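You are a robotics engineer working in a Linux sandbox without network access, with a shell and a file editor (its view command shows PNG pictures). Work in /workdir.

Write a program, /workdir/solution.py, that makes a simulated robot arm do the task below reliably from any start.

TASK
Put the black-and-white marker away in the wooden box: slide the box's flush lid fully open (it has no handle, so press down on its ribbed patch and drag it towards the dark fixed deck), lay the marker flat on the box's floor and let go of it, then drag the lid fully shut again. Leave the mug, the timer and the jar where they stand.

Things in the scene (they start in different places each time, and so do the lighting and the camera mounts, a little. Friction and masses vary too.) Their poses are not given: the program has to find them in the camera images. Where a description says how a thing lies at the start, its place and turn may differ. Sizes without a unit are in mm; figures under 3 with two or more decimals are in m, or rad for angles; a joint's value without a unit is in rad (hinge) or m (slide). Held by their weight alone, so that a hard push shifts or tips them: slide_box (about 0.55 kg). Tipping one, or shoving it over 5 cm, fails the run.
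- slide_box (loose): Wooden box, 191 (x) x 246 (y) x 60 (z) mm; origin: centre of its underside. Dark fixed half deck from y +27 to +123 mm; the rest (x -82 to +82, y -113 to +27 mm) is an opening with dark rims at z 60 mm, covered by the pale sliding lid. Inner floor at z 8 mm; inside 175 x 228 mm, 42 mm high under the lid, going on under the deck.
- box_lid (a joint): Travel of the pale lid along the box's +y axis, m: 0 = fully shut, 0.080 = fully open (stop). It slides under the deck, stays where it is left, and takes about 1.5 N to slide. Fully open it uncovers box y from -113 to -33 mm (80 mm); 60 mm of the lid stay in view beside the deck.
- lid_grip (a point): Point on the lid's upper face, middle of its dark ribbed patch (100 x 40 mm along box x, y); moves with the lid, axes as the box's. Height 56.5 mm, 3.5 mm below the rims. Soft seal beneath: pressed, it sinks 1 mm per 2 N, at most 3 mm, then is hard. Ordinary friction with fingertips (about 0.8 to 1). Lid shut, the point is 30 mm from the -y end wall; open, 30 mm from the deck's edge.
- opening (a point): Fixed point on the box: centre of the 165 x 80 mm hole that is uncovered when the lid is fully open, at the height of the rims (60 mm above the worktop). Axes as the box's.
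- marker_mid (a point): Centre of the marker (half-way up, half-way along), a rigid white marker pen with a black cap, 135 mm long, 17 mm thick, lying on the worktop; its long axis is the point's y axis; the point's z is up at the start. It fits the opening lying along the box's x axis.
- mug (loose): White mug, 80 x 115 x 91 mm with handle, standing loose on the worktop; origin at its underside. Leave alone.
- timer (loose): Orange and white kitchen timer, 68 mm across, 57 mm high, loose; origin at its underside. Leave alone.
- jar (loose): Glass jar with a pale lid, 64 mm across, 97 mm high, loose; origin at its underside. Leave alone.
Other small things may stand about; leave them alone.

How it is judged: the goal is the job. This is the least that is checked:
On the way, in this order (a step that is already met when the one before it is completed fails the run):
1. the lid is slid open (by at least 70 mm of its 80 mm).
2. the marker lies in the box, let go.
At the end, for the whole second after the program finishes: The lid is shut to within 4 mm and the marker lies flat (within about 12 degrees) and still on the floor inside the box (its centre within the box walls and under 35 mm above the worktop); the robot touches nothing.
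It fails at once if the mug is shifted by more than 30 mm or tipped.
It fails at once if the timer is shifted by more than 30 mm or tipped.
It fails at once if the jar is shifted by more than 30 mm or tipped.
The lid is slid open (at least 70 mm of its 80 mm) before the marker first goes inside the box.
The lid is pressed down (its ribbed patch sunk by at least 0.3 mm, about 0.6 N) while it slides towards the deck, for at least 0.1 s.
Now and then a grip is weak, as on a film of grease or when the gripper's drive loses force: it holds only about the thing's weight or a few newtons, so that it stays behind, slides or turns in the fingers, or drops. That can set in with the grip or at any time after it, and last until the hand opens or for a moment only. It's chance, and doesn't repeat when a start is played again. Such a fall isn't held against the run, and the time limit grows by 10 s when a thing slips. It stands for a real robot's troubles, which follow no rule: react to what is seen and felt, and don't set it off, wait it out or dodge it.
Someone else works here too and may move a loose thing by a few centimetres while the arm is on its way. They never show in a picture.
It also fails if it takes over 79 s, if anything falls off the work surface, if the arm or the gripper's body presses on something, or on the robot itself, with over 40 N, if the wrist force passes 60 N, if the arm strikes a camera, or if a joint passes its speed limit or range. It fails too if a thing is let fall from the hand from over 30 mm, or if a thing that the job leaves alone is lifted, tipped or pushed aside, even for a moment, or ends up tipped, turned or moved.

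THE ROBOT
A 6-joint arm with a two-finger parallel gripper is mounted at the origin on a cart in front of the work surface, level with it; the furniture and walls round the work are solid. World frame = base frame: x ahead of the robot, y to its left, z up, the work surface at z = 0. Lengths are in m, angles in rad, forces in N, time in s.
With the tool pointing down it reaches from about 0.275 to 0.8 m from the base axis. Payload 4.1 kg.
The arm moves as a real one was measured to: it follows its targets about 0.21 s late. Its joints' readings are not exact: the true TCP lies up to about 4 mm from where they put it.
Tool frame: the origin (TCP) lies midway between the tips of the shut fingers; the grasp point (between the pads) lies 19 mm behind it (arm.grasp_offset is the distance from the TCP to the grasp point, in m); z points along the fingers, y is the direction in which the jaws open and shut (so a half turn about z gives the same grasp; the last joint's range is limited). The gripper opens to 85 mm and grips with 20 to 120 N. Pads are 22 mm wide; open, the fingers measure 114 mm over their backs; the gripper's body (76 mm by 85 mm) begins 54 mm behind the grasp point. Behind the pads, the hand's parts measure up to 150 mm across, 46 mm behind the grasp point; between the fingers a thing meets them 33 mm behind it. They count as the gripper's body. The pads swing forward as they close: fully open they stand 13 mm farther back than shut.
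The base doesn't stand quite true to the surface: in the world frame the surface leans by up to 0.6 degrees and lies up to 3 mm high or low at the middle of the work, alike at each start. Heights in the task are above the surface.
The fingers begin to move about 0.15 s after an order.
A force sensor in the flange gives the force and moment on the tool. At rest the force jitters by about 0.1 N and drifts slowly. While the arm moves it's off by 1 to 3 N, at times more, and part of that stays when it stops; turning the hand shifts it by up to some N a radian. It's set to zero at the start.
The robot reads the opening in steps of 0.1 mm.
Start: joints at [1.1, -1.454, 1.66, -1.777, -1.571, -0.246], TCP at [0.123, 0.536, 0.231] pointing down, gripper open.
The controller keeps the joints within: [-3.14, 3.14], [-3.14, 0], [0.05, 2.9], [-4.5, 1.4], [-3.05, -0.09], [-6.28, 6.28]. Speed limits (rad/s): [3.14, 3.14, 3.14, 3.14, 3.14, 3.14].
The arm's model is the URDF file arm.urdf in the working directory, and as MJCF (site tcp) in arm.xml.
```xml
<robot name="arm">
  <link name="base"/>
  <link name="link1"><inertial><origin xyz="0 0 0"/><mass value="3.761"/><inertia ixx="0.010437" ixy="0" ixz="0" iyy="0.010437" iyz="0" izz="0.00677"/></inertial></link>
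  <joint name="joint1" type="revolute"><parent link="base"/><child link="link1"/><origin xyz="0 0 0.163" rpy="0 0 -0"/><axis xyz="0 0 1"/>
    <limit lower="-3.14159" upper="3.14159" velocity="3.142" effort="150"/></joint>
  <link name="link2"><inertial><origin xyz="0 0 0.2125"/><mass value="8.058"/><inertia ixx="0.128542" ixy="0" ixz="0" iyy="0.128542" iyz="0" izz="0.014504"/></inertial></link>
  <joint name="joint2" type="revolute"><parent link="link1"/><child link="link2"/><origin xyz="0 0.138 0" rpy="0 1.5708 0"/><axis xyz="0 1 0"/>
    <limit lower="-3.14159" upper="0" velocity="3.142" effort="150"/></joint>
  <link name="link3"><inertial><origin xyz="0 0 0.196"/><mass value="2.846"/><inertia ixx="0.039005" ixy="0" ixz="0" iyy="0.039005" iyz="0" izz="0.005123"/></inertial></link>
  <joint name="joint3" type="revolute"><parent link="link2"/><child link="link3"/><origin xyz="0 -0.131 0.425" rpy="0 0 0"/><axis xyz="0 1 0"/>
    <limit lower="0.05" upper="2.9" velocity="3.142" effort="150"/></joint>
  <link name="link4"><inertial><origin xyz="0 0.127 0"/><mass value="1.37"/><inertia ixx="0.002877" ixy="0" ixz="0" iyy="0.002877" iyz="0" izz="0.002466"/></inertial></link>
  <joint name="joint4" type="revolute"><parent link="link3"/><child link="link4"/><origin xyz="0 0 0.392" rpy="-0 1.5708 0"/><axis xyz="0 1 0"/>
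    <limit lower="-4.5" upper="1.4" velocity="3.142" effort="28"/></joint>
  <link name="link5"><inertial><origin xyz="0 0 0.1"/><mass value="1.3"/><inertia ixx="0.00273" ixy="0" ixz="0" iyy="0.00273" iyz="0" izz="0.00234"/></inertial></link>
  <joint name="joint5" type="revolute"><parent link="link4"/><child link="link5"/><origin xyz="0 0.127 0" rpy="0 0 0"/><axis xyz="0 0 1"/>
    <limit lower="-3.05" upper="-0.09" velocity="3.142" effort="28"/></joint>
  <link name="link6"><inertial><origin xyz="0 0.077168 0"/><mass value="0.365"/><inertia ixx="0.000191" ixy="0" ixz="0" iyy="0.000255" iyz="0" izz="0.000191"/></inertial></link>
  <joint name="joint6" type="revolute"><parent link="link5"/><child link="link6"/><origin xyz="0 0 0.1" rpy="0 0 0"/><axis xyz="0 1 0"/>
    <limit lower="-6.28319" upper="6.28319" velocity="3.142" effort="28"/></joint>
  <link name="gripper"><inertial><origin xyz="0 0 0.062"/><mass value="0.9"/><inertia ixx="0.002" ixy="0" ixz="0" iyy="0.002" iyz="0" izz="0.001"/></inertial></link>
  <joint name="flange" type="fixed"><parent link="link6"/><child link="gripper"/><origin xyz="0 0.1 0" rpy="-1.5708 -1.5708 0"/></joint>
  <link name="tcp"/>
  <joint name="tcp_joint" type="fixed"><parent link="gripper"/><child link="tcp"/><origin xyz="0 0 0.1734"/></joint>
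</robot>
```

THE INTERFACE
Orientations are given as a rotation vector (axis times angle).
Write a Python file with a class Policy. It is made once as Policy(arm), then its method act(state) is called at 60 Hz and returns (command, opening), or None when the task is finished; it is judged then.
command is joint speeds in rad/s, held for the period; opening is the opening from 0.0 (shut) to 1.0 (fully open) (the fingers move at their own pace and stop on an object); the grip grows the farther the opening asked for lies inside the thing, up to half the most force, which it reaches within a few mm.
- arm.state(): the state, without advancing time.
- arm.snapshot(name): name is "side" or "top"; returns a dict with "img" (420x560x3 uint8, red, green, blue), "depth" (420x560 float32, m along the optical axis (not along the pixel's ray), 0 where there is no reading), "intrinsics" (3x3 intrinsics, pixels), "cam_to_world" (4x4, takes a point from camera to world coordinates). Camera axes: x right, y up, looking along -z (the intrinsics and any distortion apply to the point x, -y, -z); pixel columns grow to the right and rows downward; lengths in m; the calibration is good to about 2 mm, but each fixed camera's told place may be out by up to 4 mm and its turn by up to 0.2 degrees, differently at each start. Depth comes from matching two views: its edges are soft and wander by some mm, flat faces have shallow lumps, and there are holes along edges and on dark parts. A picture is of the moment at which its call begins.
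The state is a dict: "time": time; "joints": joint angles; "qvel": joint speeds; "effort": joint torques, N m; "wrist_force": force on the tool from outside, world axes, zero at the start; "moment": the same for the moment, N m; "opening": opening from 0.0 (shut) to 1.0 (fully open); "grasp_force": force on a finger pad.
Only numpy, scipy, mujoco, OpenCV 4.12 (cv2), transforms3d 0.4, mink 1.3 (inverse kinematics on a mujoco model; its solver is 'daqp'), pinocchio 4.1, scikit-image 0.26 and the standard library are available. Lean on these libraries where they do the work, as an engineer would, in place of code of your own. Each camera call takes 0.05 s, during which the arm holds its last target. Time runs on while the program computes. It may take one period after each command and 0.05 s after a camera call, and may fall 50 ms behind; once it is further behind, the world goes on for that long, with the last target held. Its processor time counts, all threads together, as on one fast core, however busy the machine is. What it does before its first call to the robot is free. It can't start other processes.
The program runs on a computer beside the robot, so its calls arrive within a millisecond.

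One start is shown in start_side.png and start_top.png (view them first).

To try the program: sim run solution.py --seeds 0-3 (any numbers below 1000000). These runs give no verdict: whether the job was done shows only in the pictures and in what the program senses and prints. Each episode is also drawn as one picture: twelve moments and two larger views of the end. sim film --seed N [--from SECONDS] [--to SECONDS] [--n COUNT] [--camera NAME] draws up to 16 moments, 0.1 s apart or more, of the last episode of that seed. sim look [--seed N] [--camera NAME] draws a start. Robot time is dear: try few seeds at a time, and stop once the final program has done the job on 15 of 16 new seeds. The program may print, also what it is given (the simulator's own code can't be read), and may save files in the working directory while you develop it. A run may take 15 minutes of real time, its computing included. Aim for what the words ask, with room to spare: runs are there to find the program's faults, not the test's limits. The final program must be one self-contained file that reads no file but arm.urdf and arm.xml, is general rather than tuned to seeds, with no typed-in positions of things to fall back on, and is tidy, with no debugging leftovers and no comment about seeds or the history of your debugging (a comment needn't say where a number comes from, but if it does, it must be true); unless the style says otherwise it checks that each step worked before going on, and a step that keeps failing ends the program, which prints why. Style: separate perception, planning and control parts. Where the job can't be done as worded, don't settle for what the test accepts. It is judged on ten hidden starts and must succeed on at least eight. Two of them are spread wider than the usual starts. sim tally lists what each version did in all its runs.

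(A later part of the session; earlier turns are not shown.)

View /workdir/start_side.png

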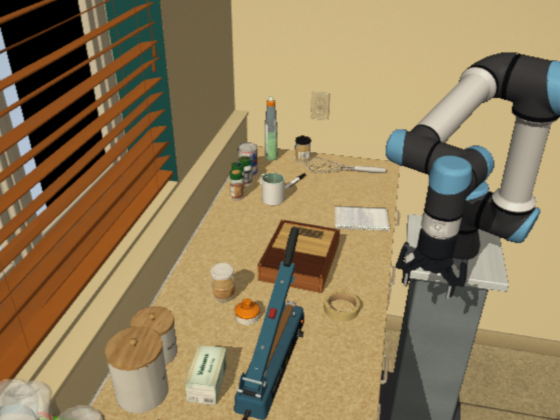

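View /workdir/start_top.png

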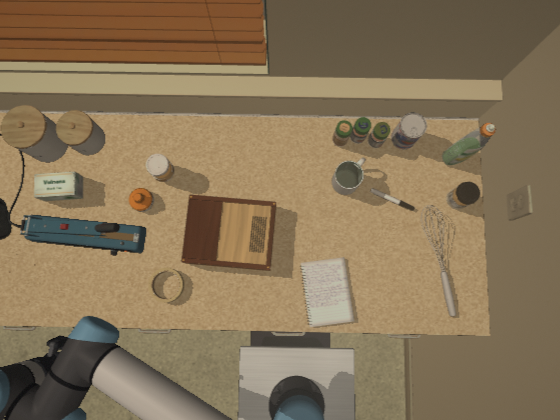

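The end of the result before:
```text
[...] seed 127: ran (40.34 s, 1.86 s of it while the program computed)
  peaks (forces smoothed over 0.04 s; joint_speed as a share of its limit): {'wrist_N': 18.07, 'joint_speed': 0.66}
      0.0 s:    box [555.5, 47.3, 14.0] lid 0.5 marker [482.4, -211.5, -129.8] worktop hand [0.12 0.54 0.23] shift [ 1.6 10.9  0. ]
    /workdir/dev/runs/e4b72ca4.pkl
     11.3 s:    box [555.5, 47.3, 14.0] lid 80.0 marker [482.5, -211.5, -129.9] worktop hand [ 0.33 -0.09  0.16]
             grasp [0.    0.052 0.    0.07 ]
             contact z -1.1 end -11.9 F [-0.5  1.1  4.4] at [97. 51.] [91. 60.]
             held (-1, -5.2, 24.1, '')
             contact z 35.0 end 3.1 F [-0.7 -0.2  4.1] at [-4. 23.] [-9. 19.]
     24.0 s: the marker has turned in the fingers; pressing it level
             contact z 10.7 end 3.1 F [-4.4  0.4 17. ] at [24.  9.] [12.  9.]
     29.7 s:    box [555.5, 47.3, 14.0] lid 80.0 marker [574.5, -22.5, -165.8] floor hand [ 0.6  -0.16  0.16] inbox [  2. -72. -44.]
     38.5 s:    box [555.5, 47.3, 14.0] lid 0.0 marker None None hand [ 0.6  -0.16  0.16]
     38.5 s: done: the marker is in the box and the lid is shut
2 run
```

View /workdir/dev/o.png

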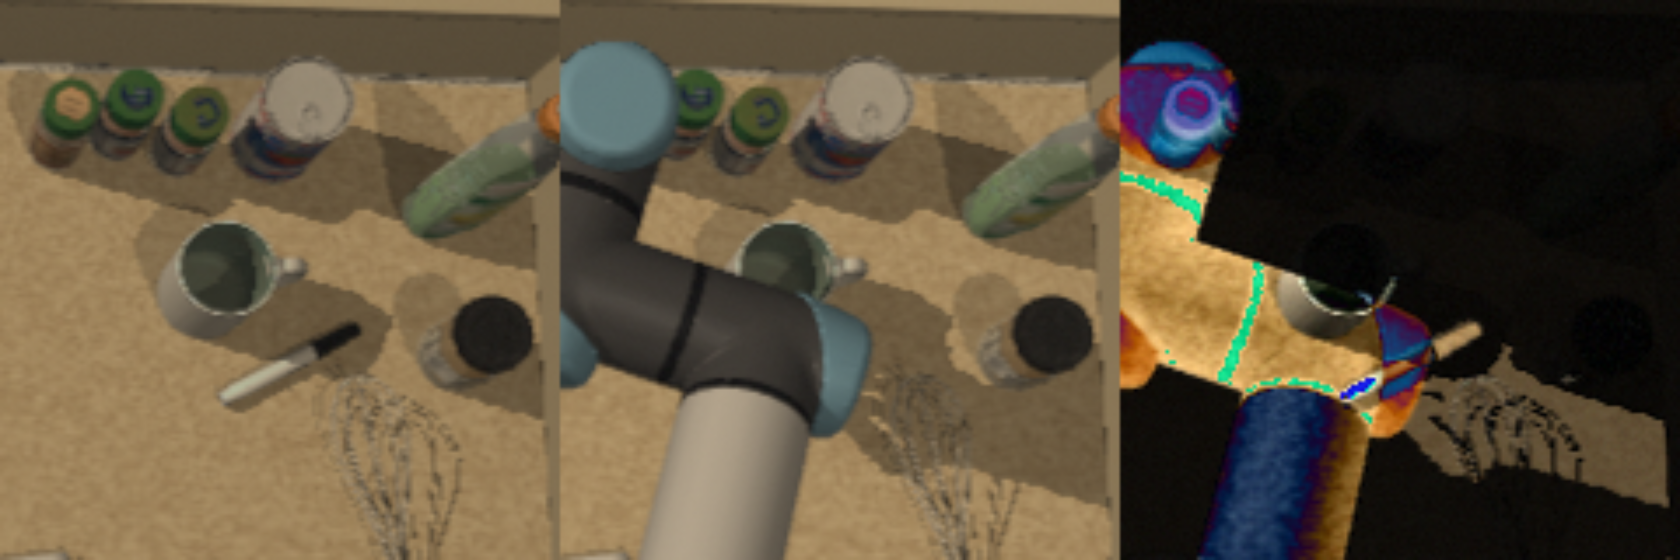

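```bash
cd /workdir; wc -l solution.py; awk 'length>120{print FILENAME": "FNR}' solution.py; sed -n 255,560p solution.py
```

```bash
cd /workdir; sed -n '560,$p' solution.py
```

```text
1155 solution.py
solution.py: 568
solution.py: 1020
solution.py: 1122
            gaps = [to_local(moved, points)[:, e.axis] - e.apparent(eye) for e, points in zip(edges, found)]
            return np.concatenate([*gaps, move * [0.03, 0.03, 0.002]])

        move = least_squares(misfits, np.zeros(3), loss="soft_l1", f_scale=0.001, x_scale=[1, 1, 10], max_nfev=15).x
        pose = pose @ frame(move[0], move[1], 0, move[2])
    return pose


def contradicts(view, edges, pose):
    """Whether the edges that are in view, across either axis, lie elsewhere than the pose puts them."""
    clear, eye = view.clear(pose), to_local(pose, view.eye)
    visible, fitting = np.zeros(2), np.zeros(2)
    for edge in (as_seen(view, clear, edge, pose) for edge in edges):
        found, count = measure_edge(view, clear, edge, pose)
        visible[edge.axis] += count
        fitting[edge.axis] += np.sum(np.abs(found[:, edge.axis] - edge.apparent(eye)) < 0.004)
    return bool(np.any((visible >= 8) & (fitting < 0.45 * visible)))


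def turns_within(limit_degrees, step_degrees):
    return np.radians(np.arange(-limit_degrees, limit_degrees + 0.1, step_degrees))


def find_box(view, guess=None, lid=0.0):
    """The box's pose, near the guess or anywhere in reach; None if it isn't clearly seen."""
    if guess is None:
        guess, reach, turns = frame(0.5, 0.0, RIM_Z), 0.42, turns_within(180, 4)
    else:
        reach, turns = 0.09, turns_within(32, 4)
    clear, edges = view.clear(guess), box_edges(lid)
    box, score = search_edges(view, clear, edges, guess, reach, turns, step=0.004)
    return refine_edges(view, clear, edges, box) if score > 0.6 else None


def measure_lid(view, box):
    """How far the lid is open, from the straight edges of its patch and its front; shadows have few such."""
    step, blur = 0.0005, 8
    ys = np.arange(HOLE_START_Y - 0.012, DECK_EDGE_Y + 0.006, step)
    openings = np.arange(-0.004, LID_TRAVEL + 0.004, step)
    kernel = np.r_[-np.ones(blur), 0, np.ones(blur)][:, None] / blur

    def rise(xs, y):
        """For each opening: how well the lid brightens, over xs, across the line that is at y when shut."""
        grid = np.dstack([*np.meshgrid(xs, ys), np.full((len(ys), len(xs)), LID_Z - RIM_Z)])
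        steps = cv2.filter2D(view.sample(view.log_image, to_world(box, grid))[..., GREEN], -1, kernel)
        return np.interp(y + openings, ys, np.tanh(steps / 0.4).mean(axis=1))

    on_patch, beside = np.linspace(-0.045, 0.045, 30), np.outer([-1, 1], np.linspace(0.056, 0.076, 8)).ravel()
    front, back = PATCH_SHUT_Y - PATCH_WIDTH / 2, PATCH_SHUT_Y + PATCH_WIDTH / 2
    match = (rise(beside, HOLE_START_Y) - rise(on_patch, front) + rise(on_patch, back)
             - np.abs(rise(beside, front)) - np.abs(rise(beside, back)))
    return openings[match.argmax()]


def camera_shift(view, edges, pose):
    """The shift that makes a camera see a thing at the pose another camera gave; None if it isn't seen."""
    clear = view.clear(pose)
    seen, score = search_edges(view, clear, edges, pose, 0.03, [0.0])
    return pose[:3, 3] - refine_edges(view, clear, edges, seen)[:3, 3] if score > 0.5 else None


def find_marker(view, box):
    """The marker's pose and what it lies on ("worktop", "floor" or "top" of the box), or (None, None)."""
    clear, edges = view.clear(box), marker_edges()
    area = frame(*box[:2, 3], (MARKER_RADIUS + RIM_Z) / 2)
    rough, _ = search_edges(view, clear, edges, area, 0.6, turns_within(180, 6))
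    ends = to_local(box, view.at_height(marker_ends(rough), RIM_Z))
    if np.all((np.abs(ends[:, 0]) < HOLE_HALF_X + 0.004) & (np.abs(ends[:, 1] - HOLE_MID_Y) < LID_TRAVEL / 2 + 0.004)):
        support, height = "floor", FLOOR_Z
    elif np.all(np.abs(ends.mean(axis=0)[:2]) < [BOX_HALF_X, BOX_HALF_Y]):
        support, height = "top", LID_Z
    else:
        support, height = "worktop", 0.0
    guess = frame(*view.at_height(rough[:3, 3], height + MARKER_RADIUS), yaw_of(rough))
    marker, score = search_edges(view, clear, edges, guess, 0.012, turns_within(8, 2))
    return (refine_edges(view, clear, edges, marker), support) if score > 0.83 else (None, None)


def marker_moved(top, side, marker):
    """Whether the marker under the hand has left its pose. `side` is None if that camera is of no use."""
    edges = marker_edges()
    if side is not None:
        clear = side.clear(marker)
        seen, score = search_edges(side, clear, edges, marker, 0.06, turns_within(40, 5))
        if score > 0.6:
            along, across, _ = to_local(marker, marker_ends(refine_edges(side, clear, edges, seen))).T
            return bool(abs(along.mean()) > 0.022 or abs(across.mean()) > 0.008 or np.abs(across).max() > 0.016)
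    return contradicts(top, edges, marker)


@dataclass
class Hold:
    """How the marker lies between the pads, which leave it free only to slide and to turn."""
    direction: float    # +1 or -1: the side of the hand's x axis that the white end is on
    offset: float       # of the marker's middle from the pads, towards the white end
    slope: float = 0.0  # by which the white end points up


def find_hold(side, pads, expected):
    """The hold, from where the white end is seen; the expected one if that isn't clearly seen.

    `pads` is the hand's pose at the point where the pads touch the marker.
    """
    along, facing = expected.direction * pads[:3, 0], np.sign(to_local(pads, side.eye)[1]) * pads[:3, 1]
    upright = pads.copy()
    upright[:3, :3] = np.c_[along, np.cross(facing, along), facing]
    clear, edges = side.clear(upright, margin=0.12), barrel_edges(0.030, WHITE, 0.6)
    for start, reach, limit, least in ((expected.offset, 0.016, 4, 0.55), (0.015, 0.04, 72, 0.85)):
        marker, score = search_edges(side, clear, edges, upright @ frame(start, 0), reach, turns_within(limit, 4),
                                     reach_across=0.007)
        if score > least:
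            tip = marker_ends(refine_edges(side, clear, edges, marker))[1] - pads[:3, 3]
            return Hold(expected.direction, np.linalg.norm(tip) - MARKER_HALF, np.arctan2(tip[2], tip @ along))
    return expected


def find_obstacles(view, skeleton, earlier):
    """Points on all that stands on or round the worktop, with z as the height above the worktop.

    Where the arm is in the way, the earlier points are kept.
    """
    raised = view.valid & (view.points[..., 2] > 0.09)
    reach = np.minimum(0.05 + 0.5 * np.linalg.norm(skeleton - skeleton[-1], axis=1), 0.14)
    distance, nearest = cKDTree(skeleton).query(view.points[raised])
    arm = np.zeros(raised.shape, np.uint8)
    arm[raised] = distance < reach[nearest]
    arm = cv2.dilate(arm, np.ones((13, 13)))

    points = view.points[::2, ::2][(view.valid & (arm == 0))[::2, ::2]].astype(float)
    points = points[(points[:, 0] > 0.15) & (points[:, 2] > -0.03) & (np.hypot(*points[:, :2].T) < 1.1)]
    flat = points[points[:, 2] < 0.025]
    for _ in range(3):
        basis = np.c_[flat[:, :2], np.ones(len(flat))]
        plane = np.linalg.lstsq(basis, flat[:, 2], rcond=None)[0]
        flat = flat[np.abs(basis @ plane - flat[:, 2]) < 0.008]
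    points[:, 2] -= points[:, :2] @ plane[:2] + plane[2]
    points = points[points[:, 2] > 0.018]
    points = points[cKDTree(points).query(points, k=[4])[0][:, 0] < 0.022]  # lone points are noise
    if earlier is None:
        return points
    return np.r_[points, earlier[view.sample(arm, earlier[None])[0] > 0]]


def find_wires(view, marker):
    """Points on wiry things round a marker on the worktop. Depth misses them, so go by fine dark lines."""
    height = 0.04
    lines = cv2.morphologyEx(view.log_image[..., GREEN].copy(), cv2.MORPH_BLACKHAT, np.ones((3, 3))) > 0.13
    lines &= view.valid & (view.points[..., 2] < 0.035)
    points = view.points[lines].astype(float)
    on_marker = distance_to_segment(view.at_height(points, marker[2, 3]), *marker_ends(marker)) < 0.015
    points = view.at_height(points[~on_marker], height / 2) * [1, 1, 2]
    points = points[np.linalg.norm(points[:, :2] - marker[:2, 3], axis=1) < 0.2]
    return points[cKDTree(points).query(points, k=[8])[0][:, 0] < 0.016]


# ======================================================================================
# Planning
# ======================================================================================
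# A hand pose is (x, y, z, yaw) of the TCP. The fingers point down and the jaws move along
# the y axis of frame(x, y, z, yaw). A tilt is a rotation vector that leans the hand about the TCP.

POINT_DOWN = np.diag([1.0, -1.0, -1.0, 1.0])
UPRIGHT = np.zeros(3)
LEAN = np.radians(10)  # with more, the lower fingertip keeps the pads from reaching round the marker
LINK_RADIUS = 0.075
LOWEST_TRAVEL = 0.108  # clears the mug, the timer and the jar, wherever they have been put
HIGHEST_TRAVEL = 0.36  # what asks for more is a wall


class Kinematics:
    """One configuration of the arm's model, which can be stepped towards hand poses."""

    def __init__(self):
        beside = Path(globals().get("__file__", "arm.xml")).with_name("arm.xml")
        model = mujoco.MjModel.from_xml_path(str(beside) if beside.exists() else "arm.xml")
        self.configuration = mink.Configuration(model)
        self.task = mink.FrameTask("tcp", "site", position_cost=1.0, orientation_cost=0.5)
        self.limits = [mink.ConfigurationLimit(model),
                       mink.VelocityLimit(model, {model.joint(i).name: 2.4 for i in range(model.njnt)})]

    def set(self, joints):
        self.configuration.update(np.asarray(joints, dtype=float))

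    def hand(self):
        return self.configuration.get_transform_frame_to_world("tcp", "site").as_matrix() @ POINT_DOWN

    def step_towards(self, pose, tilt, period):
        """Advance by one period; returns the joint speeds."""
        goal = frame(*pose) @ POINT_DOWN
        goal[:3, :3] = mink.SO3.exp(tilt).as_matrix() @ goal[:3, :3]
        self.task.set_target(mink.SE3.from_matrix(goal))
        speeds = mink.solve_ik(self.configuration, [self.task], period, "daqp", damping=1e-8, limits=self.limits)
        self.configuration.integrate_inplace(speeds, period)
        return speeds

    def skeleton(self):
        """Points along the middle of the links, from the shoulder to the TCP."""
        data = self.configuration.data
        upper_arm = data.body("link2")
        elbow = upper_arm.xpos + upper_arm.xmat.reshape(3, 3)[:, 2] * self.configuration.model.body("link3").pos[2]
        corners = np.array([*data.xpos[1:3], elbow, *data.xpos[3:], data.site("tcp").xpos])
        return np.concatenate([np.linspace(a, b, 2 + int(np.linalg.norm(b - a) / 0.04))
                               for a, b in zip(corners, corners[1:])])


class Lookouts:
    """Places at which the hand can wait while the top camera looks past the arm."""

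    HEIGHT = 0.16

    def __init__(self):
        arm = Kinematics()
        arm.set([0.0, -1.5, 1.7, -1.8, -np.pi / 2, 0.0])
        self.places = []
        for radius in np.arange(0.34, 0.63, 0.04):
            for bearing in turns_within(65, 5):
                place = np.array([radius * np.cos(bearing), radius * np.sin(bearing), self.HEIGHT])
                for _ in range(40):
                    if np.abs(arm.step_towards([*place, bearing], UPRIGHT, 0.1)).max() < 0.01:
                        break
                self.places.append((place, arm.skeleton()))

    def choose(self, eye, targets, obstacles, here, onward, avoid):
        """The place on the shortest way from `here` to `onward` that leaves the targets in view."""
        tree = cKDTree(obstacles)

        def cost(entry):
            place, skeleton = entry
            gaps = np.array([distance_to_segment(skeleton, eye, target).min() for target in targets])
            way = np.linalg.norm(place[:2] - here[:2]) + 1.5 * np.linalg.norm(place[:2] - onward[:2])
            repeats = sum(np.linalg.norm(place - other) < 0.25 for other in avoid)
            return way + 20 * np.maximum(LINK_RADIUS - gaps, 0).sum() + 10 * repeats

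        for place, skeleton in sorted(self.places, key=cost):
            roomy = tree.query(skeleton[:-3])[0].min() > LINK_RADIUS + 0.04
            if roomy and travel_height(obstacles, place, place) <= self.HEIGHT:
                return place
        return None


def box_outline(box):
    return to_world(box, [[x, y, 0] for x in (-BOX_HALF_X, 0, BOX_HALF_X) for y in (-BOX_HALF_Y, 0, BOX_HALF_Y)])


def over_box(box, x, y, z, turn=0.0):
    """Hand pose at (x, y) of the box and height z, turned by `turn` from the box's axes."""
    return np.array([*to_world(box, [x, y, 0])[:2], z, yaw_of(box) + turn])


def travel_height(obstacles, start, goal):
    """Height at which the hand, and a marker in it, clear all that stands along a straight way."""
    distance = distance_to_segment(obstacles[:, :2], start[:2], goal[:2])
    needed = np.where(distance < 0.10, obstacles[:, 2] + 0.035, obstacles[:, 2] - 0.04)[distance < 0.13]
    return np.clip(np.sort(needed)[-3] if len(needed) >= 3 else 0.0, LOWEST_TRAVEL, HIGHEST_TRAVEL)


def tip_setback(width):
    """How far the fingertips stand behind the TCP at an opening; the pads swing on an arc."""
    return 0.0572 - np.sqrt(0.0575 ** 2 - (width / 2 - 0.0055) ** 2)


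def hand_clearance(obstacles, hand, width, lean=(0.0, 0.0)):
    """Sideways gap between the obstacles and the hand, coming down to a 4x4 pose and leaning to its x and y."""
    points, lean = to_local(hand, obstacles), np.array(lean)
    gap = 0.1
    # The hand as a stack of blocks: height above the tips, half size along x, half size along y.
    blocks = ((0.012, 0.012, 0.015 + width / 2), (0.032, 0.020, 0.036 + width / 2), (0.058, 0.020, 0.050 + 0.3 * width),
              (0.070, 0.038, 0.043), (0.075, 0.020, 0.064 + width / 12), (0.120, 0.020, 0.064 + width / 12))
    for height, half_x, half_y in blocks:
        beside = points[points[:, 2] + points[:, :2] @ lean > height, :2]
        outside = np.abs(beside - height * lean) - [half_x, half_y]
        gaps = np.linalg.norm(np.maximum(outside, 0), axis=1) + np.minimum(outside.max(axis=1), 0)
        gap = min(gap, np.sort(gaps)[1] if len(gaps) > 1 else gap)
    return gap


@dataclass
class Grasp:
    shift: float  # along the marker, from its middle
    width: float  # opening on the way down
    lean: float   # towards the marker's +y
    clearance: float


def surroundings(obstacles, box, marker):
    """The obstacles near the marker that rise above it, without the marker's own points.

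    The box is put in by its known shape. Depth reads thin walls such as the mug's much too
    low, so whatever else stands up is taken to be tall.
    """
    distance = distance_to_segment(obstacles, *marker_ends(marker))
    on_box = np.all(np.abs(to_local(box, obstacles)[:, :2]) < [BOX_HALF_X + 0.012, BOX_HALF_Y + 0.012], axis=1)
    points = obstacles[(distance > 0.018) & (distance < 0.3) & ~on_box]
    upright = cKDTree(points[points[:, 2] > 0.045, :2]).query(points[:, :2])[0] < 0.025
    points[upright & (points[:, 2] > 0.025), 2] = 0.15
    corners = to_world(box, np.array([[-1, -1, 0], [1, -1, 0], [1, 1, 0], [-1, 1, 0]]) * [BOX_HALF_X, BOX_HALF_Y, 0])
    points = np.concatenate([points, *(np.linspace(corners[i - 1], corners[i], 80) for i in range(4))])
    return points[points[:, 2] > marker[2, 3] + 0.004]


def grasp_pose(marker, shift):
    return frame(*to_world(marker, [shift, 0, 0]) - [0, 0, MARKER_RADIUS], yaw_of(marker))


def plan_grasp(obstacles, wires, marker, tried):
    """The most central, wide and upright grasp of those that have room; or None."""
```

```text
    """The most central, wide and upright grasp of those that have room; or None."""
    best, best_merit = None, -np.inf
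    shifts = (0.0, 0.012, -0.008, 0.024, -0.035, 0.036, 0.048, -0.048)
    stances = ((0.052, 0.0), (0.042, 0.0), (0.032, 0.0), (0.032, LEAN), (0.032, -LEAN))
    obstacles = obstacles[np.linalg.norm(obstacles[:, :2] - marker[:2, 3], axis=1) < 0.16]
    for shift, (width, lean) in product(shifts, stances):
        pose = grasp_pose(marker, shift)
        solid, wiry = (hand_clearance(points, pose, width, (0.0, lean)) for points in (obstacles, wires))
        repeats = sum(abs(shift - grasp.shift) < 0.01 and width >= grasp.width and lean == grasp.lean for grasp in tried)
        merit = 10 * min(solid, 0.012) + 6 * min(wiry, 0.009) - abs(shift) + width - 0.15 * abs(lean) - 0.04 * repeats
        if solid > 0.0 and merit > best_merit:
            best, best_merit = Grasp(shift, width, lean, min(solid, wiry)), merit
    return best


def plan_push(obstacles, wires, marker, least):
    """A short and roomy push on an end of the marker that brings it to where it can be grasped.

    The push is a list of (4x4 pose of the fingertips on the worktop, lean towards the marker's +y).
    None if no push has a clearance of more than `least`.
    """
    everything = np.r_[obstacles, wires]
    everything = everything[np.linalg.norm(everything[:, :2] - marker[:2, 3], axis=1) < 0.23]

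    @cache
    def waypoint(direction, advance):
        """Pose, least lean and clearance with the fingertips `advance` millimetres past the marker's end."""
        pose = marker @ frame(direction * (advance / 1000 - MARKER_HALF - PAD_THICKNESS), 0, -MARKER_RADIUS, np.pi / 2)
        gaps = {lean: hand_clearance(everything, pose, 0.0, (lean, 0.0)) for lean in LEAN * np.linspace(-2, 2, 9)}
        lean = max(gaps, key=lambda lean: min(gaps[lean], 0.010) - 0.005 * abs(lean))
        return pose, lean, gaps[lean]

    best = None
    for millimetres, direction in product(range(40, 150, 20), (1, -1)):
        distance = millimetres / 1000
        front = to_world(marker, [[direction * x, 0, 0] for x in (MARKER_HALF + 0.01, MARKER_HALF + distance)])
        if np.any(distance_to_segment(everything[:, :2], *front[:, :2]) < 0.010):
            continue
        stroke = [waypoint(direction, advance) for advance in (-16, *range(0, millimetres + 1, 20))]
        clearance = min(0.008, *(gap for _, _, gap in stroke))
        if clearance > least:
            grasp = plan_grasp(obstacles, wires, marker @ frame(direction * distance, 0), [])
            if grasp is not None and grasp.clearance > 0.008:
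                best, least = [(pose, lean) for pose, lean, _ in stroke], clearance
    return best


def tilt_for(marker, lean):
    return -lean * marker[:3, 0]


def hemmed_end(wires, marker):
    """+1 if something may lie over the white end, -1 if over the cap, else 0."""
    cap, white = (np.sum(np.linalg.norm(wires[:, :2] - end[:2], axis=1) < 0.025) for end in marker_ends(marker))
    return np.sign(white - cap) if max(cap, white) >= 4 else 0


def room_to_draw(obstacles, marker, shift, direction):
    """How far the grasped marker can be drawn along its axis, towards the white end (+1) or the cap (-1)."""
    room = 0.0
    for distance in np.arange(0.005, 0.041, 0.005):
        tip = to_world(marker, [direction * (MARKER_HALF + distance), 0, 0])
        if (np.any(np.linalg.norm(obstacles[:, :2] - tip[:2], axis=1) < 0.018)
                or hand_clearance(obstacles, grasp_pose(marker, shift + direction * distance), 0.017) < 0.006):
            break
        room = distance
    return room


# ======================================================================================
# Control
# ======================================================================================

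PERIOD = 1 / 60


def smooth_ramp(periods):
    """Shares of the way, one for each period, that start and end at rest."""
    share = np.linspace(0.0, 1.0, periods + 1)[1:]
    return share ** 2 * (3 - 2 * share)


class StepFailed(Exception):
    """A step didn't do what it should; it may be tried again."""


class Hand:
    """Cartesian control of the hand. Its motions are generators of (joint speeds, opening)."""

    def __init__(self):
        self.target, self.actual = Kinematics(), Kinematics()
        self.wrenches = deque(maxlen=30)
        self.state = self.position = self.pose = self.first_yaw = None
        self.tilt = UPRIGHT
        self.opening = 1.0
        self.carrying = False

    def sense(self, state):
        self.state = state
        self.actual.set(state["joints"])
        hand = self.actual.hand()
        self.position = hand[:3, 3]
        self.wrenches.append(np.r_[state["wrist_force"], state["moment"]])
        if self.pose is None:
            self.target.set(state["joints"])
            self.first_yaw = yaw_of(hand)
            self.pose = np.r_[self.position, self.first_yaw]

    @property
    def width(self):
        return self.state["opening"] * STROKE

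    def wrench(self, periods):
        """Force and moment, averaged over the last periods."""
        return np.mean(list(self.wrenches)[-periods:], axis=0)

    def step(self, pose):
        self.pose = np.array(pose, dtype=float)
        yield self.target.step_towards(self.pose, self.tilt, PERIOD), self.opening
        if self.carrying and self.width < 0.009:
            self.carrying = False
            raise StepFailed("the marker slipped out of the fingers")

    def hold(self, duration):
        for _ in range(round(duration / PERIOD)):
            yield from self.step(self.pose)

    def settle(self, tolerance=0.001):
        """Wait until the arm has caught up with its target."""
        for _ in range(90):
            if np.linalg.norm(self.position - self.pose[:3]) < tolerance and np.abs(self.state["qvel"]).max() < 0.05:
                return
            yield from self.step(self.pose)
        raise StepFailed("the arm didn't reach its target")

    def go_to_height(self, height):
        yield from self.step([*self.pose[:2], height, self.pose[3]])

    def move(self, goal, speed=0.3, tilt=None):
        """Move in a straight line, and back off if the hand runs into something."""
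        start, change = self.pose, np.asarray(goal) - self.pose
        first_tilt, tilting = self.tilt, np.zeros(3) if tilt is None else tilt - self.tilt
        distance, turn = np.linalg.norm(change[:3]), abs(change[3]) + 3 * np.linalg.norm(tilting)
        periods = int(np.ceil(max(distance / speed, np.sqrt(distance / 0.4), turn / 1.2, np.sqrt(turn / 2.0)) / PERIOD))
        for share in smooth_ramp(periods):
            self.tilt = first_tilt + tilting * share
            yield from self.step(start + change * share)
            push = (self.wrench(2) - np.median(self.wrenches, axis=0))[:3]
            if np.linalg.norm(push) > 14.0 and push @ change[:3] <= 0:
                back = self.position + 0.005 * push / np.linalg.norm(push)
                yield from self.step([*back[:2], max(back[2], self.position[2]), self.pose[3]])
                yield from self.hold(0.4)
                raise StepFailed("the hand ran into something")

    def move_to_height(self, height, speed=0.2):
        yield from self.move([*self.pose[:2], height, self.pose[3]], speed)

    def nearest_yaw(self, yaw):
        """Of the yaws that give the same grasp, the nearest that keeps the last joint well in range."""
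        yaw = self.pose[3] + wrap(yaw - self.pose[3], np.pi)
        return yaw - np.pi * np.trunc((yaw - self.first_yaw) / np.pi)

    def travel(self, goal, height, tilt):
        """Go up to at least `height`, across, and down to the goal."""
        height = max(height, goal[2])
        if height > self.pose[2]:
            yield from self.move_to_height(height)
        yield from self.move([*goal[:2], height, self.nearest_yaw(goal[3])], tilt=tilt)
        yield from self.move_to_height(goal[2])
        yield from self.settle()

    def tare(self):
        """The sensor's offset, with the hand free and at rest."""
        yield from self.settle()
        yield from self.hold(0.15)
        return self.wrench(9)

    def probe(self, zero, threshold, stages):
        """Go down through (height, speed) stages; returns the height at which something pushes back."""
        for height, speed in stages:
            while self.pose[2] > height:
                yield from self.go_to_height(self.pose[2] - speed * PERIOD)
                felt = self.wrench(2) - zero
                if felt[2] > threshold or np.linalg.norm(felt[:2]) > 3 * threshold:
                    contact = self.position[2]
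                    yield from self.go_to_height(contact)
                    return contact
        return None

    def lift(self, zero, height, speed):
        """Go up to the height; returns False at once if something holds the hand down."""
        while self.pose[2] < height:
            yield from self.go_to_height(self.pose[2] + speed * PERIOD)
            if (self.wrench(2) - zero)[2] < -4.0:
                yield from self.go_to_height(self.position[2])
                return False
        return True

    def contact_point(self, zero, height):
        """Where the hand is pushed up or down, as x and y in its frame, given the height above the TCP."""
        force, moment = (self.wrench(6) - zero).reshape(2, 3) @ frame(*self.pose)[:3, :3]
        moment -= np.cross([0.0, 0.0, height - FLANGE_TO_TCP], force)
        return np.array([-moment[1], moment[0]]) / np.copysign(max(abs(force[2]), 1.0), force[2])

    def sidestep(self, x, y):
        """Ease off a contact and shift a little along the hand's axes."""
        yield from self.step([*to_world(frame(*self.pose), [x, y, 0.002]), self.pose[3]])
        yield from self.hold(0.35)

    def drag(self, goal, zero, speed=0.045):
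        """Slide to the goal's x and y, keeping the force on the surface between 3.3 and 5.5 N."""
        start = self.pose[:2]
        periods = round(max(np.linalg.norm(goal[:2] - start) / speed, 0.6) / PERIOD)
        for share in np.r_[smooth_ramp(periods), np.ones(24)]:
            force = (self.wrench(6) - zero)[:3]
            if np.linalg.norm(force) > 18.0:
                raise StepFailed("the lid is stuck")
            rise = np.clip(force[2] - np.clip(force[2], 3.3, 5.5), -1.5, 4.0) * 0.0008 * PERIOD
            along = start + (goal[:2] - start) * share
            yield from self.step([*along, self.pose[2] + rise, self.pose[3]])

    def set_width(self, width):
        """Order an opening and wait until the fingers have got there or stopped."""
        self.opening = width / STROKE
        widths = deque(maxlen=6)
        for period in range(90):
            widths.append(self.width)
            if abs(self.width - width) < 0.0005 or (period > 18 and np.ptp(widths) < 0.0002):
                return
            yield from self.step(self.pose)


# ======================================================================================
# Task
# ======================================================================================

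ATTEMPTS = 6
PRESS_FORCE = 4.3
LID_OVERTRAVEL = 0.005  # the fingertips slip by this much once the lid is at its stop
LID_TOLERANCE = 0.0025
GRASP_HEIGHT = 0.0035   # of the fingertips: a shallow grasp, or the knuckles won't pass the rims
LEVELLING_FORCE = 15.0  # on the marker's end, enough to turn it between the pads
KNUCKLE_HEIGHT = 0.048  # above the TCP, where the fingers would meet the rims


class GiveUp(Exception):
    """The job can't be finished."""


class Policy:
    def __init__(self, arm):
        self.arm = arm
        self.hand = Hand()
        self.lookouts = Lookouts()
        self.eye = self.obstacles = self.wires = None
        self.shift_at_box = self.shift_at_marker = None  # bring the side camera in line with the top one
        self.box = self.marker = self.support = self.hold = self.picked_at = None
        self.lid = 0.0
        self.worktop_z = None   # as felt by the hand
        self.doubted = None     # where the marker last seemed to have been moved from
        self.marker_area = None  # where the marker was last seen or felt
        self.blind_places = []  # from which it couldn't be seen since
        self.stowed = False
        self.failed_grasps = []
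        self.job = self.run()

    def act(self, state):
        self.hand.sense(state)
        if self.hand.carrying:
            self.marker_area = frame(*self.hand.position[:2], MARKER_RADIUS, self.hand.pose[3])
        return next(self.job, None)

    def say(self, message):
        print(f"{self.hand.state['time']:5.1f} s: {message}")

    # ---- sequence

    def run(self):
        try:
            self.observe()
            if self.marker is None:
                raise GiveUp("the marker isn't to be seen")
            yield from self.achieve("open the lid", self.lid_is_open, lambda: self.slide_lid(LID_TRAVEL))
            yield from self.achieve("lay the marker in the box", self.marker_is_inside, self.stow_marker)
            yield from self.achieve("shut the lid", self.lid_is_shut, lambda: self.slide_lid(0.0))
            if not self.stowed:
                raise GiveUp("the marker has turned up outside the box")
            self.say("done: the marker is in the box and the lid is shut")
        except (GiveUp, StepFailed) as reason:
            self.say(f"giving up: {reason}")

    def achieve(self, name, is_done, action):
        """Act and look, until the look shows that the step is done."""
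        for _ in range(ATTEMPTS):
            yield from self.attempt(name, action)
            if not (yield from self.attempt(name, self.look)):
                yield from self.look()
            if is_done():
                self.say(f"{name}: done")
                return
            self.say(f"{name}: not done yet")
        raise GiveUp(f"couldn't {name} in {ATTEMPTS} tries")

    def attempt(self, name, action):
        try:
            yield from action()
        except StepFailed as reason:
            self.say(f"{name}: {reason}")
            return False
        return True

    def lid_is_open(self):
        return self.lid > LID_TRAVEL - LID_TOLERANCE

    def lid_is_shut(self):
        return self.lid < LID_TOLERANCE

    def marker_is_inside(self):
        """A marker that fell at the opening, and is seen from nowhere, has rolled under the lid."""
        x, y, _ = to_local(self.box, self.marker_area[:3, 3])
        at_opening = abs(x) < BOX_HALF_X and abs(y - HOLE_MID_Y) < 0.1
        self.stowed = self.stowed or (at_opening and len(self.blind_places) >= 2 and not self.hand.carrying)
        return self.stowed

    # ---- looking

    def view(self, camera, shift=None):
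        return View(self.arm.snapshot(camera), shift)

    def observe(self):
        """Update all that is known of the scene from the cameras."""
        top, side = self.view("top"), self.view("side")
        box = find_box(top, self.box, self.lid)
        if box is None:
            raise GiveUp("the box isn't to be seen")
        self.eye, self.box, self.lid = top.eye, box, measure_lid(top, box)
        self.marker, self.support = find_marker(top, box)
        self.obstacles = find_obstacles(top, self.hand.actual.skeleton(), self.obstacles)
        if self.shift_at_box is None:
            self.shift_at_box = camera_shift(side, box_edges(self.lid)[:4], box)
        if self.marker is not None:
            self.marker_area, self.stowed = self.marker, self.support == "floor"
            self.shift_at_marker = camera_shift(side, marker_edges(), self.marker)
            self.wires = find_wires(top, self.marker)

    def look(self):
        """Take the arm out of the top camera's way and observe."""
        targets, onward = box_outline(self.box), self.box[:3, 3]
        if not self.stowed:
            onward = self.marker_area[:3, 3]
            targets = np.r_[targets, to_world(self.marker_area, list(product((-0.09, 0, 0.09), (-0.04, 0.04), [0])))]
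        place = self.lookouts.choose(self.eye, targets, self.obstacles, self.hand.position, onward, self.blind_places)
        if place is None:
            raise GiveUp("there is no room to move the arm out of the camera's way")
        yield from self.travel([*place, self.hand.pose[3]])
        self.observe()
        self.blind_places = [*self.blind_places, place] if self.marker is None and not self.stowed else []

    def travel(self, goal, tilt=UPRIGHT):
        yield from self.hand.travel(goal, travel_height(self.obstacles, self.hand.pose, goal), tilt)

    def hover_over_box(self, pose_for_box):
        """Go to pose_for_box(), and make sure from there that the box is still in its place."""
        for _ in range(ATTEMPTS):
            yield from self.travel(pose_for_box())
            top = self.view("top")
            if not contradicts(top, box_edges(self.lid), self.box):
                return
            self.say("the box has been moved")
            box = find_box(top, self.box, self.lid)
            if box is None:
                yield from self.look()
            else:
                self.box = box
        raise StepFailed("the box isn't where it was seen")

    # ---- the lid

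    def slide_lid(self, opening):
        """Press the shut fingertips on the ribbed patch and drag the lid against one of its stops."""
        hand = self.hand
        overtravel = LID_OVERTRAVEL if opening > self.lid else -LID_OVERTRAVEL
        lid_z, doubt = (LID_Z, 0.014) if self.worktop_z is None else (self.worktop_z + LID_Z, 0.006)

        def over_patch(lid):
            return over_box(self.box, 0.0, PATCH_SHUT_Y + lid - overtravel / 2, lid_z + 0.02, np.pi / 2)

        hand.opening = 0.0
        yield from self.hover_over_box(lambda: over_patch(self.lid))
        yield from hand.move_to_height(lid_z + doubt)
        zero = yield from hand.tare()
        contact = yield from hand.probe(zero, 2.0, [(lid_z - doubt - 0.004, 0.010)])
        if contact is None:
            raise StepFailed("no lid was felt under the fingers")
        yield from hand.hold(0.3)
        pressed = (hand.wrench(6) - zero)[2]
        if not 0.8 < pressed < 6.0:
            raise StepFailed("what is under the fingers doesn't give like the lid")
        lid_z = hand.position[2] + pressed / SEAL_STIFFNESS
        self.worktop_z = lid_z - LID_Z
        yield from hand.go_to_height(lid_z - PRESS_FORCE / SEAL_STIFFNESS)
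        yield from hand.hold(0.25)
        yield from hand.drag(over_patch(opening + overtravel), zero)
        self.lid = opening
        yield from hand.move_to_height(lid_z + 0.012, speed=0.04)

    # ---- the marker

    def stow_marker(self):
        if not self.hand.carrying:
            if not self.lid_is_open():
                yield from self.slide_lid(LID_TRAVEL)
                return
            if self.marker is None:
                raise StepFailed("the marker isn't to be seen")
            obstacles = surroundings(self.obstacles, self.box, self.marker)
            grasp = plan_grasp(obstacles, self.wires, self.marker, self.failed_grasps)
            if grasp is None or grasp.clearance < 0.004:
                push = plan_push(obstacles, self.wires, self.marker, max(grasp.clearance, 0.0) if grasp else 0.0)
                if push is not None:
                    yield from self.push_marker(push)
                    return
            if grasp is None:
                raise GiveUp("there is no room for the fingers round the marker")
            yield from self.pick_marker(grasp, obstacles)
        try:
            yield from self.place_marker()
        except StepFailed as reason:
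            if not self.hand.carrying:
                raise
            self.say(f"{reason}; putting the marker back")
            yield from self.put_marker_back()

    def push_marker(self, stroke):
        """Push the marker along its axis with the shut fingertips."""
        hand = self.hand
        self.say("no room to grasp the marker; pushing it clear")
        hand.opening = 0.0
        start, lean = stroke[0]
        touching = self.worktop_z + PAD_WIDTH / 2 * abs(lean)
        yield from self.travel([*start[:2, 3], touching + 0.035, yaw_of(start)], tilt_for(self.marker, lean))
        self.check_marker_is_still_there()
        zero = yield from hand.tare()
        contact = yield from hand.probe(zero, 2.0, [(touching + 0.003, 0.014), (touching - 0.008, 0.006)])
        if contact is None or contact > touching + 0.006:
            raise StepFailed("the fingers didn't get down behind the marker")
        skimming = contact - PAD_WIDTH / 2 * abs(lean) + 0.0025
        for pose, lean in stroke:
            goal = [*pose[:2, 3], skimming + PAD_WIDTH / 2 * abs(lean), hand.pose[3]]
            yield from hand.move(goal, speed=0.06, tilt=tilt_for(self.marker, lean))
        yield from hand.move_to_height(contact + 0.025, speed=0.06)

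    def pick_marker(self, grasp, obstacles):
        """Grasp the marker with the very tips of the pads, and lift it off."""
        hand, marker = self.hand, self.marker
        self.picked_at = grasp_pose(marker, grasp.shift)
        self.picked_at[2, 3] += self.worktop_z
        x, y, surface = self.picked_at[:3, 3]
        tight = grasp.clearance < 0.010
        hand.opening = grasp.width / STROKE
        yield from self.travel([x, y, surface + (0.06 if tight else 0.04), yaw_of(marker)], tilt_for(marker, grasp.lean))
        self.check_marker_is_still_there()

        tips = (grasp.width / 2 + PAD_THICKNESS) * abs(grasp.lean) - tip_setback(grasp.width)  # below the TCP
        touching = surface + tips
        if not tight:
            yield from hand.move_to_height(touching + 0.023)
        zero = yield from hand.tare()
        on_worktop = self.support == "worktop"
        contact = yield from hand.probe(zero, 2.0, [(touching + 0.004, 0.014), (touching - 0.008 * on_worktop, 0.006)])
        if (contact is None and on_worktop) or (contact is not None and contact > touching + 0.006):
            self.failed_grasps.append(grasp)
            raise StepFailed("the fingers didn't get down beside the marker")
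        if on_worktop:
            surface = contact - tips
        lowest = surface if contact is None else contact + tip_setback(grasp.width) * (grasp.lean == 0)
        yield from hand.go_to_height(max(surface + GRASP_HEIGHT, lowest + 0.0004))
        yield from hand.settle()
        yield from self.grip(grasp)
        self.hold = Hold(np.sign(np.cos(hand.pose[3] - yaw_of(marker))), -grasp.shift)
        yield from self.lift_off(zero, obstacles, grasp.shift)

    def check_marker_is_still_there(self):
        if self.doubted is not None and np.linalg.norm(self.doubted - self.marker[:3, 3]) < 0.004:
            return  # a second look has already shown it here
        side = None if self.shift_at_marker is None else self.view("side", self.shift_at_marker)
        if marker_moved(self.view("top"), side, self.marker):
            self.doubted = self.marker[:3, 3]
            raise StepFailed("the marker seems to have been moved")

    def lift_off(self, zero, obstacles, shift):
        """Lift gently, after drawing the marker out from under anything seen or felt over an end."""
        hand, marker = self.hand, self.marker
        low, caught = hand.pose[2] + 0.002, hemmed_end(self.wires, marker)
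        for _ in range(3):
            if caught:
                self.say("drawing the marker out from under something")
                draw = frame(-caught * room_to_draw(obstacles, marker, shift, -caught), 0)
                way = (marker @ draw - marker)[:2, 3]
                marker = marker @ draw
                yield from hand.move_to_height(low)
                yield from hand.move([*(hand.pose[:2] + way), low, hand.pose[3]], speed=0.04)
            if (yield from hand.lift(zero, low + 0.028, 0.035)):
                return
            caught = np.sign(hand.contact_point(zero, MARKER_RADIUS)[0]) * self.hold.direction
        yield from hand.move_to_height(low)
        hand.carrying = False
        yield from hand.set_width(0.03)
        raise StepFailed("the marker is caught under something")

    def grip(self, grasp):
        hand = self.hand
        for _ in range(2):
            yield from hand.set_width(0.004)
            gripped = 0.010 < hand.width < 0.021
            if gripped and hand.state["grasp_force"] > 15.0:
                hand.carrying = True
                return
            yield from hand.set_width(grasp.width)
            if not gripped:
                self.failed_grasps.append(grasp)
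                raise StepFailed("the fingers didn't close on the marker")
            self.say("the grip is weak; gripping again")
        raise StepFailed("the grip stays weak")

    def place_marker(self):
        hand = self.hand
        hover_z = self.worktop_z + RIM_Z + 0.015

        def over_hole(y):
            """The hand pose that has the marker's middle over the box's centre line, at the box's y."""
            pose = over_box(self.box, 0.0, y, hover_z)
            pose[3] = hand.nearest_yaw(pose[3])
            aside = -self.hold.direction * self.hold.offset * np.cos(self.hold.slope)
            pose[:2] = to_world(frame(*pose), [aside, 0, 0])[:2]
            return pose

        # From beside the lid's edge, the side camera sees the marker against the dark inside.
        yield from self.hover_over_box(lambda: over_hole(HOLE_MID_Y + 0.018))
        pads = frame(*hand.pose) @ frame(0, 0, MARKER_RADIUS - GRASP_HEIGHT)
        self.hold = find_hold(self.view("side", self.shift_at_box), pads, self.hold)
        yield from hand.move(over_hole(HOLE_MID_Y))
        yield from self.lower_into_box()
        yield from self.let_go()
        yield from hand.move_to_height(hover_z, speed=0.12)

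    def lower_into_box(self):
        """Lower the marker until it lies on the floor, stepping away from any rim that is met."""
        hand = self.hand
        landing = self.worktop_z + FLOOR_Z + GRASP_HEIGHT
        stages = [(landing + 0.042, 0.02), (landing + 0.014, 0.035), (landing + 0.003, 0.012), (landing - 0.008, 0.005)]
        zero = yield from hand.tare()
        threshold = 3.0
        for attempt in range(7):
            contact = yield from hand.probe(zero, threshold, stages)
            if contact is None:
                raise StepFailed("no floor was felt under the marker")
            gap = contact - landing
            yield from hand.hold(0.1)
            if gap > 0.042 and abs(self.hold.slope) < 0.3:
                self.say("the marker's end meets a rim")
                yield from hand.sidestep(-np.sign(hand.contact_point(zero, 0.0)[0]) * 0.008, 0.0)
            elif 0.0015 + 0.0007 * attempt < gap < 0.02 and abs(side := hand.contact_point(zero, KNUCKLE_HEIGHT)[1]) > 0.018:
                self.say("a finger meets a rim")
                yield from hand.sidestep(0.0, -np.sign(side) * np.clip(0.6 * gap, 0.0015, 0.005))
            elif gap < 0.005:
                return
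            elif threshold < LEVELLING_FORCE:
                self.say("the marker has turned in the fingers; pressing it level")
                stages, threshold = [(landing + 0.004, 0.012), (landing - 0.008, 0.005)], LEVELLING_FORCE
            else:
                break
        raise StepFailed("the marker doesn't get down to the floor")

    def let_go(self):
        """Open by a little at a time while rising: between the rims there is no room for more."""
        hand = self.hand
        hand.carrying, self.stowed = False, True
        width, height = hand.width, hand.position[2]
        yield from hand.go_to_height(height + 0.001)
        yield from hand.set_width(width + 0.0025)
        yield from hand.hold(0.2)
        yield from hand.move_to_height(height + 0.016, speed=0.04)
        hand.opening = (width + 0.008) / STROKE

    def put_marker_back(self):
        """Lay the marker down where it was picked up, so that it can be grasped anew."""
        hand = self.hand
        x, y, surface = self.picked_at[:3, 3]
        overhang = max((MARKER_HALF + abs(self.hold.offset)) * np.sin(abs(self.hold.slope)), 0.02)
        yield from hand.move_to_height(self.worktop_z + RIM_Z + overhang + 0.02)
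        yield from self.travel([x, y, surface + overhang + 0.02, yaw_of(self.picked_at)])
        zero = yield from hand.tare()
        yield from hand.probe(zero, LEVELLING_FORCE, [(surface + 0.008, 0.02), (surface + 0.002, 0.006)])
        hand.carrying = False
        yield from hand.set_width(0.03)
```

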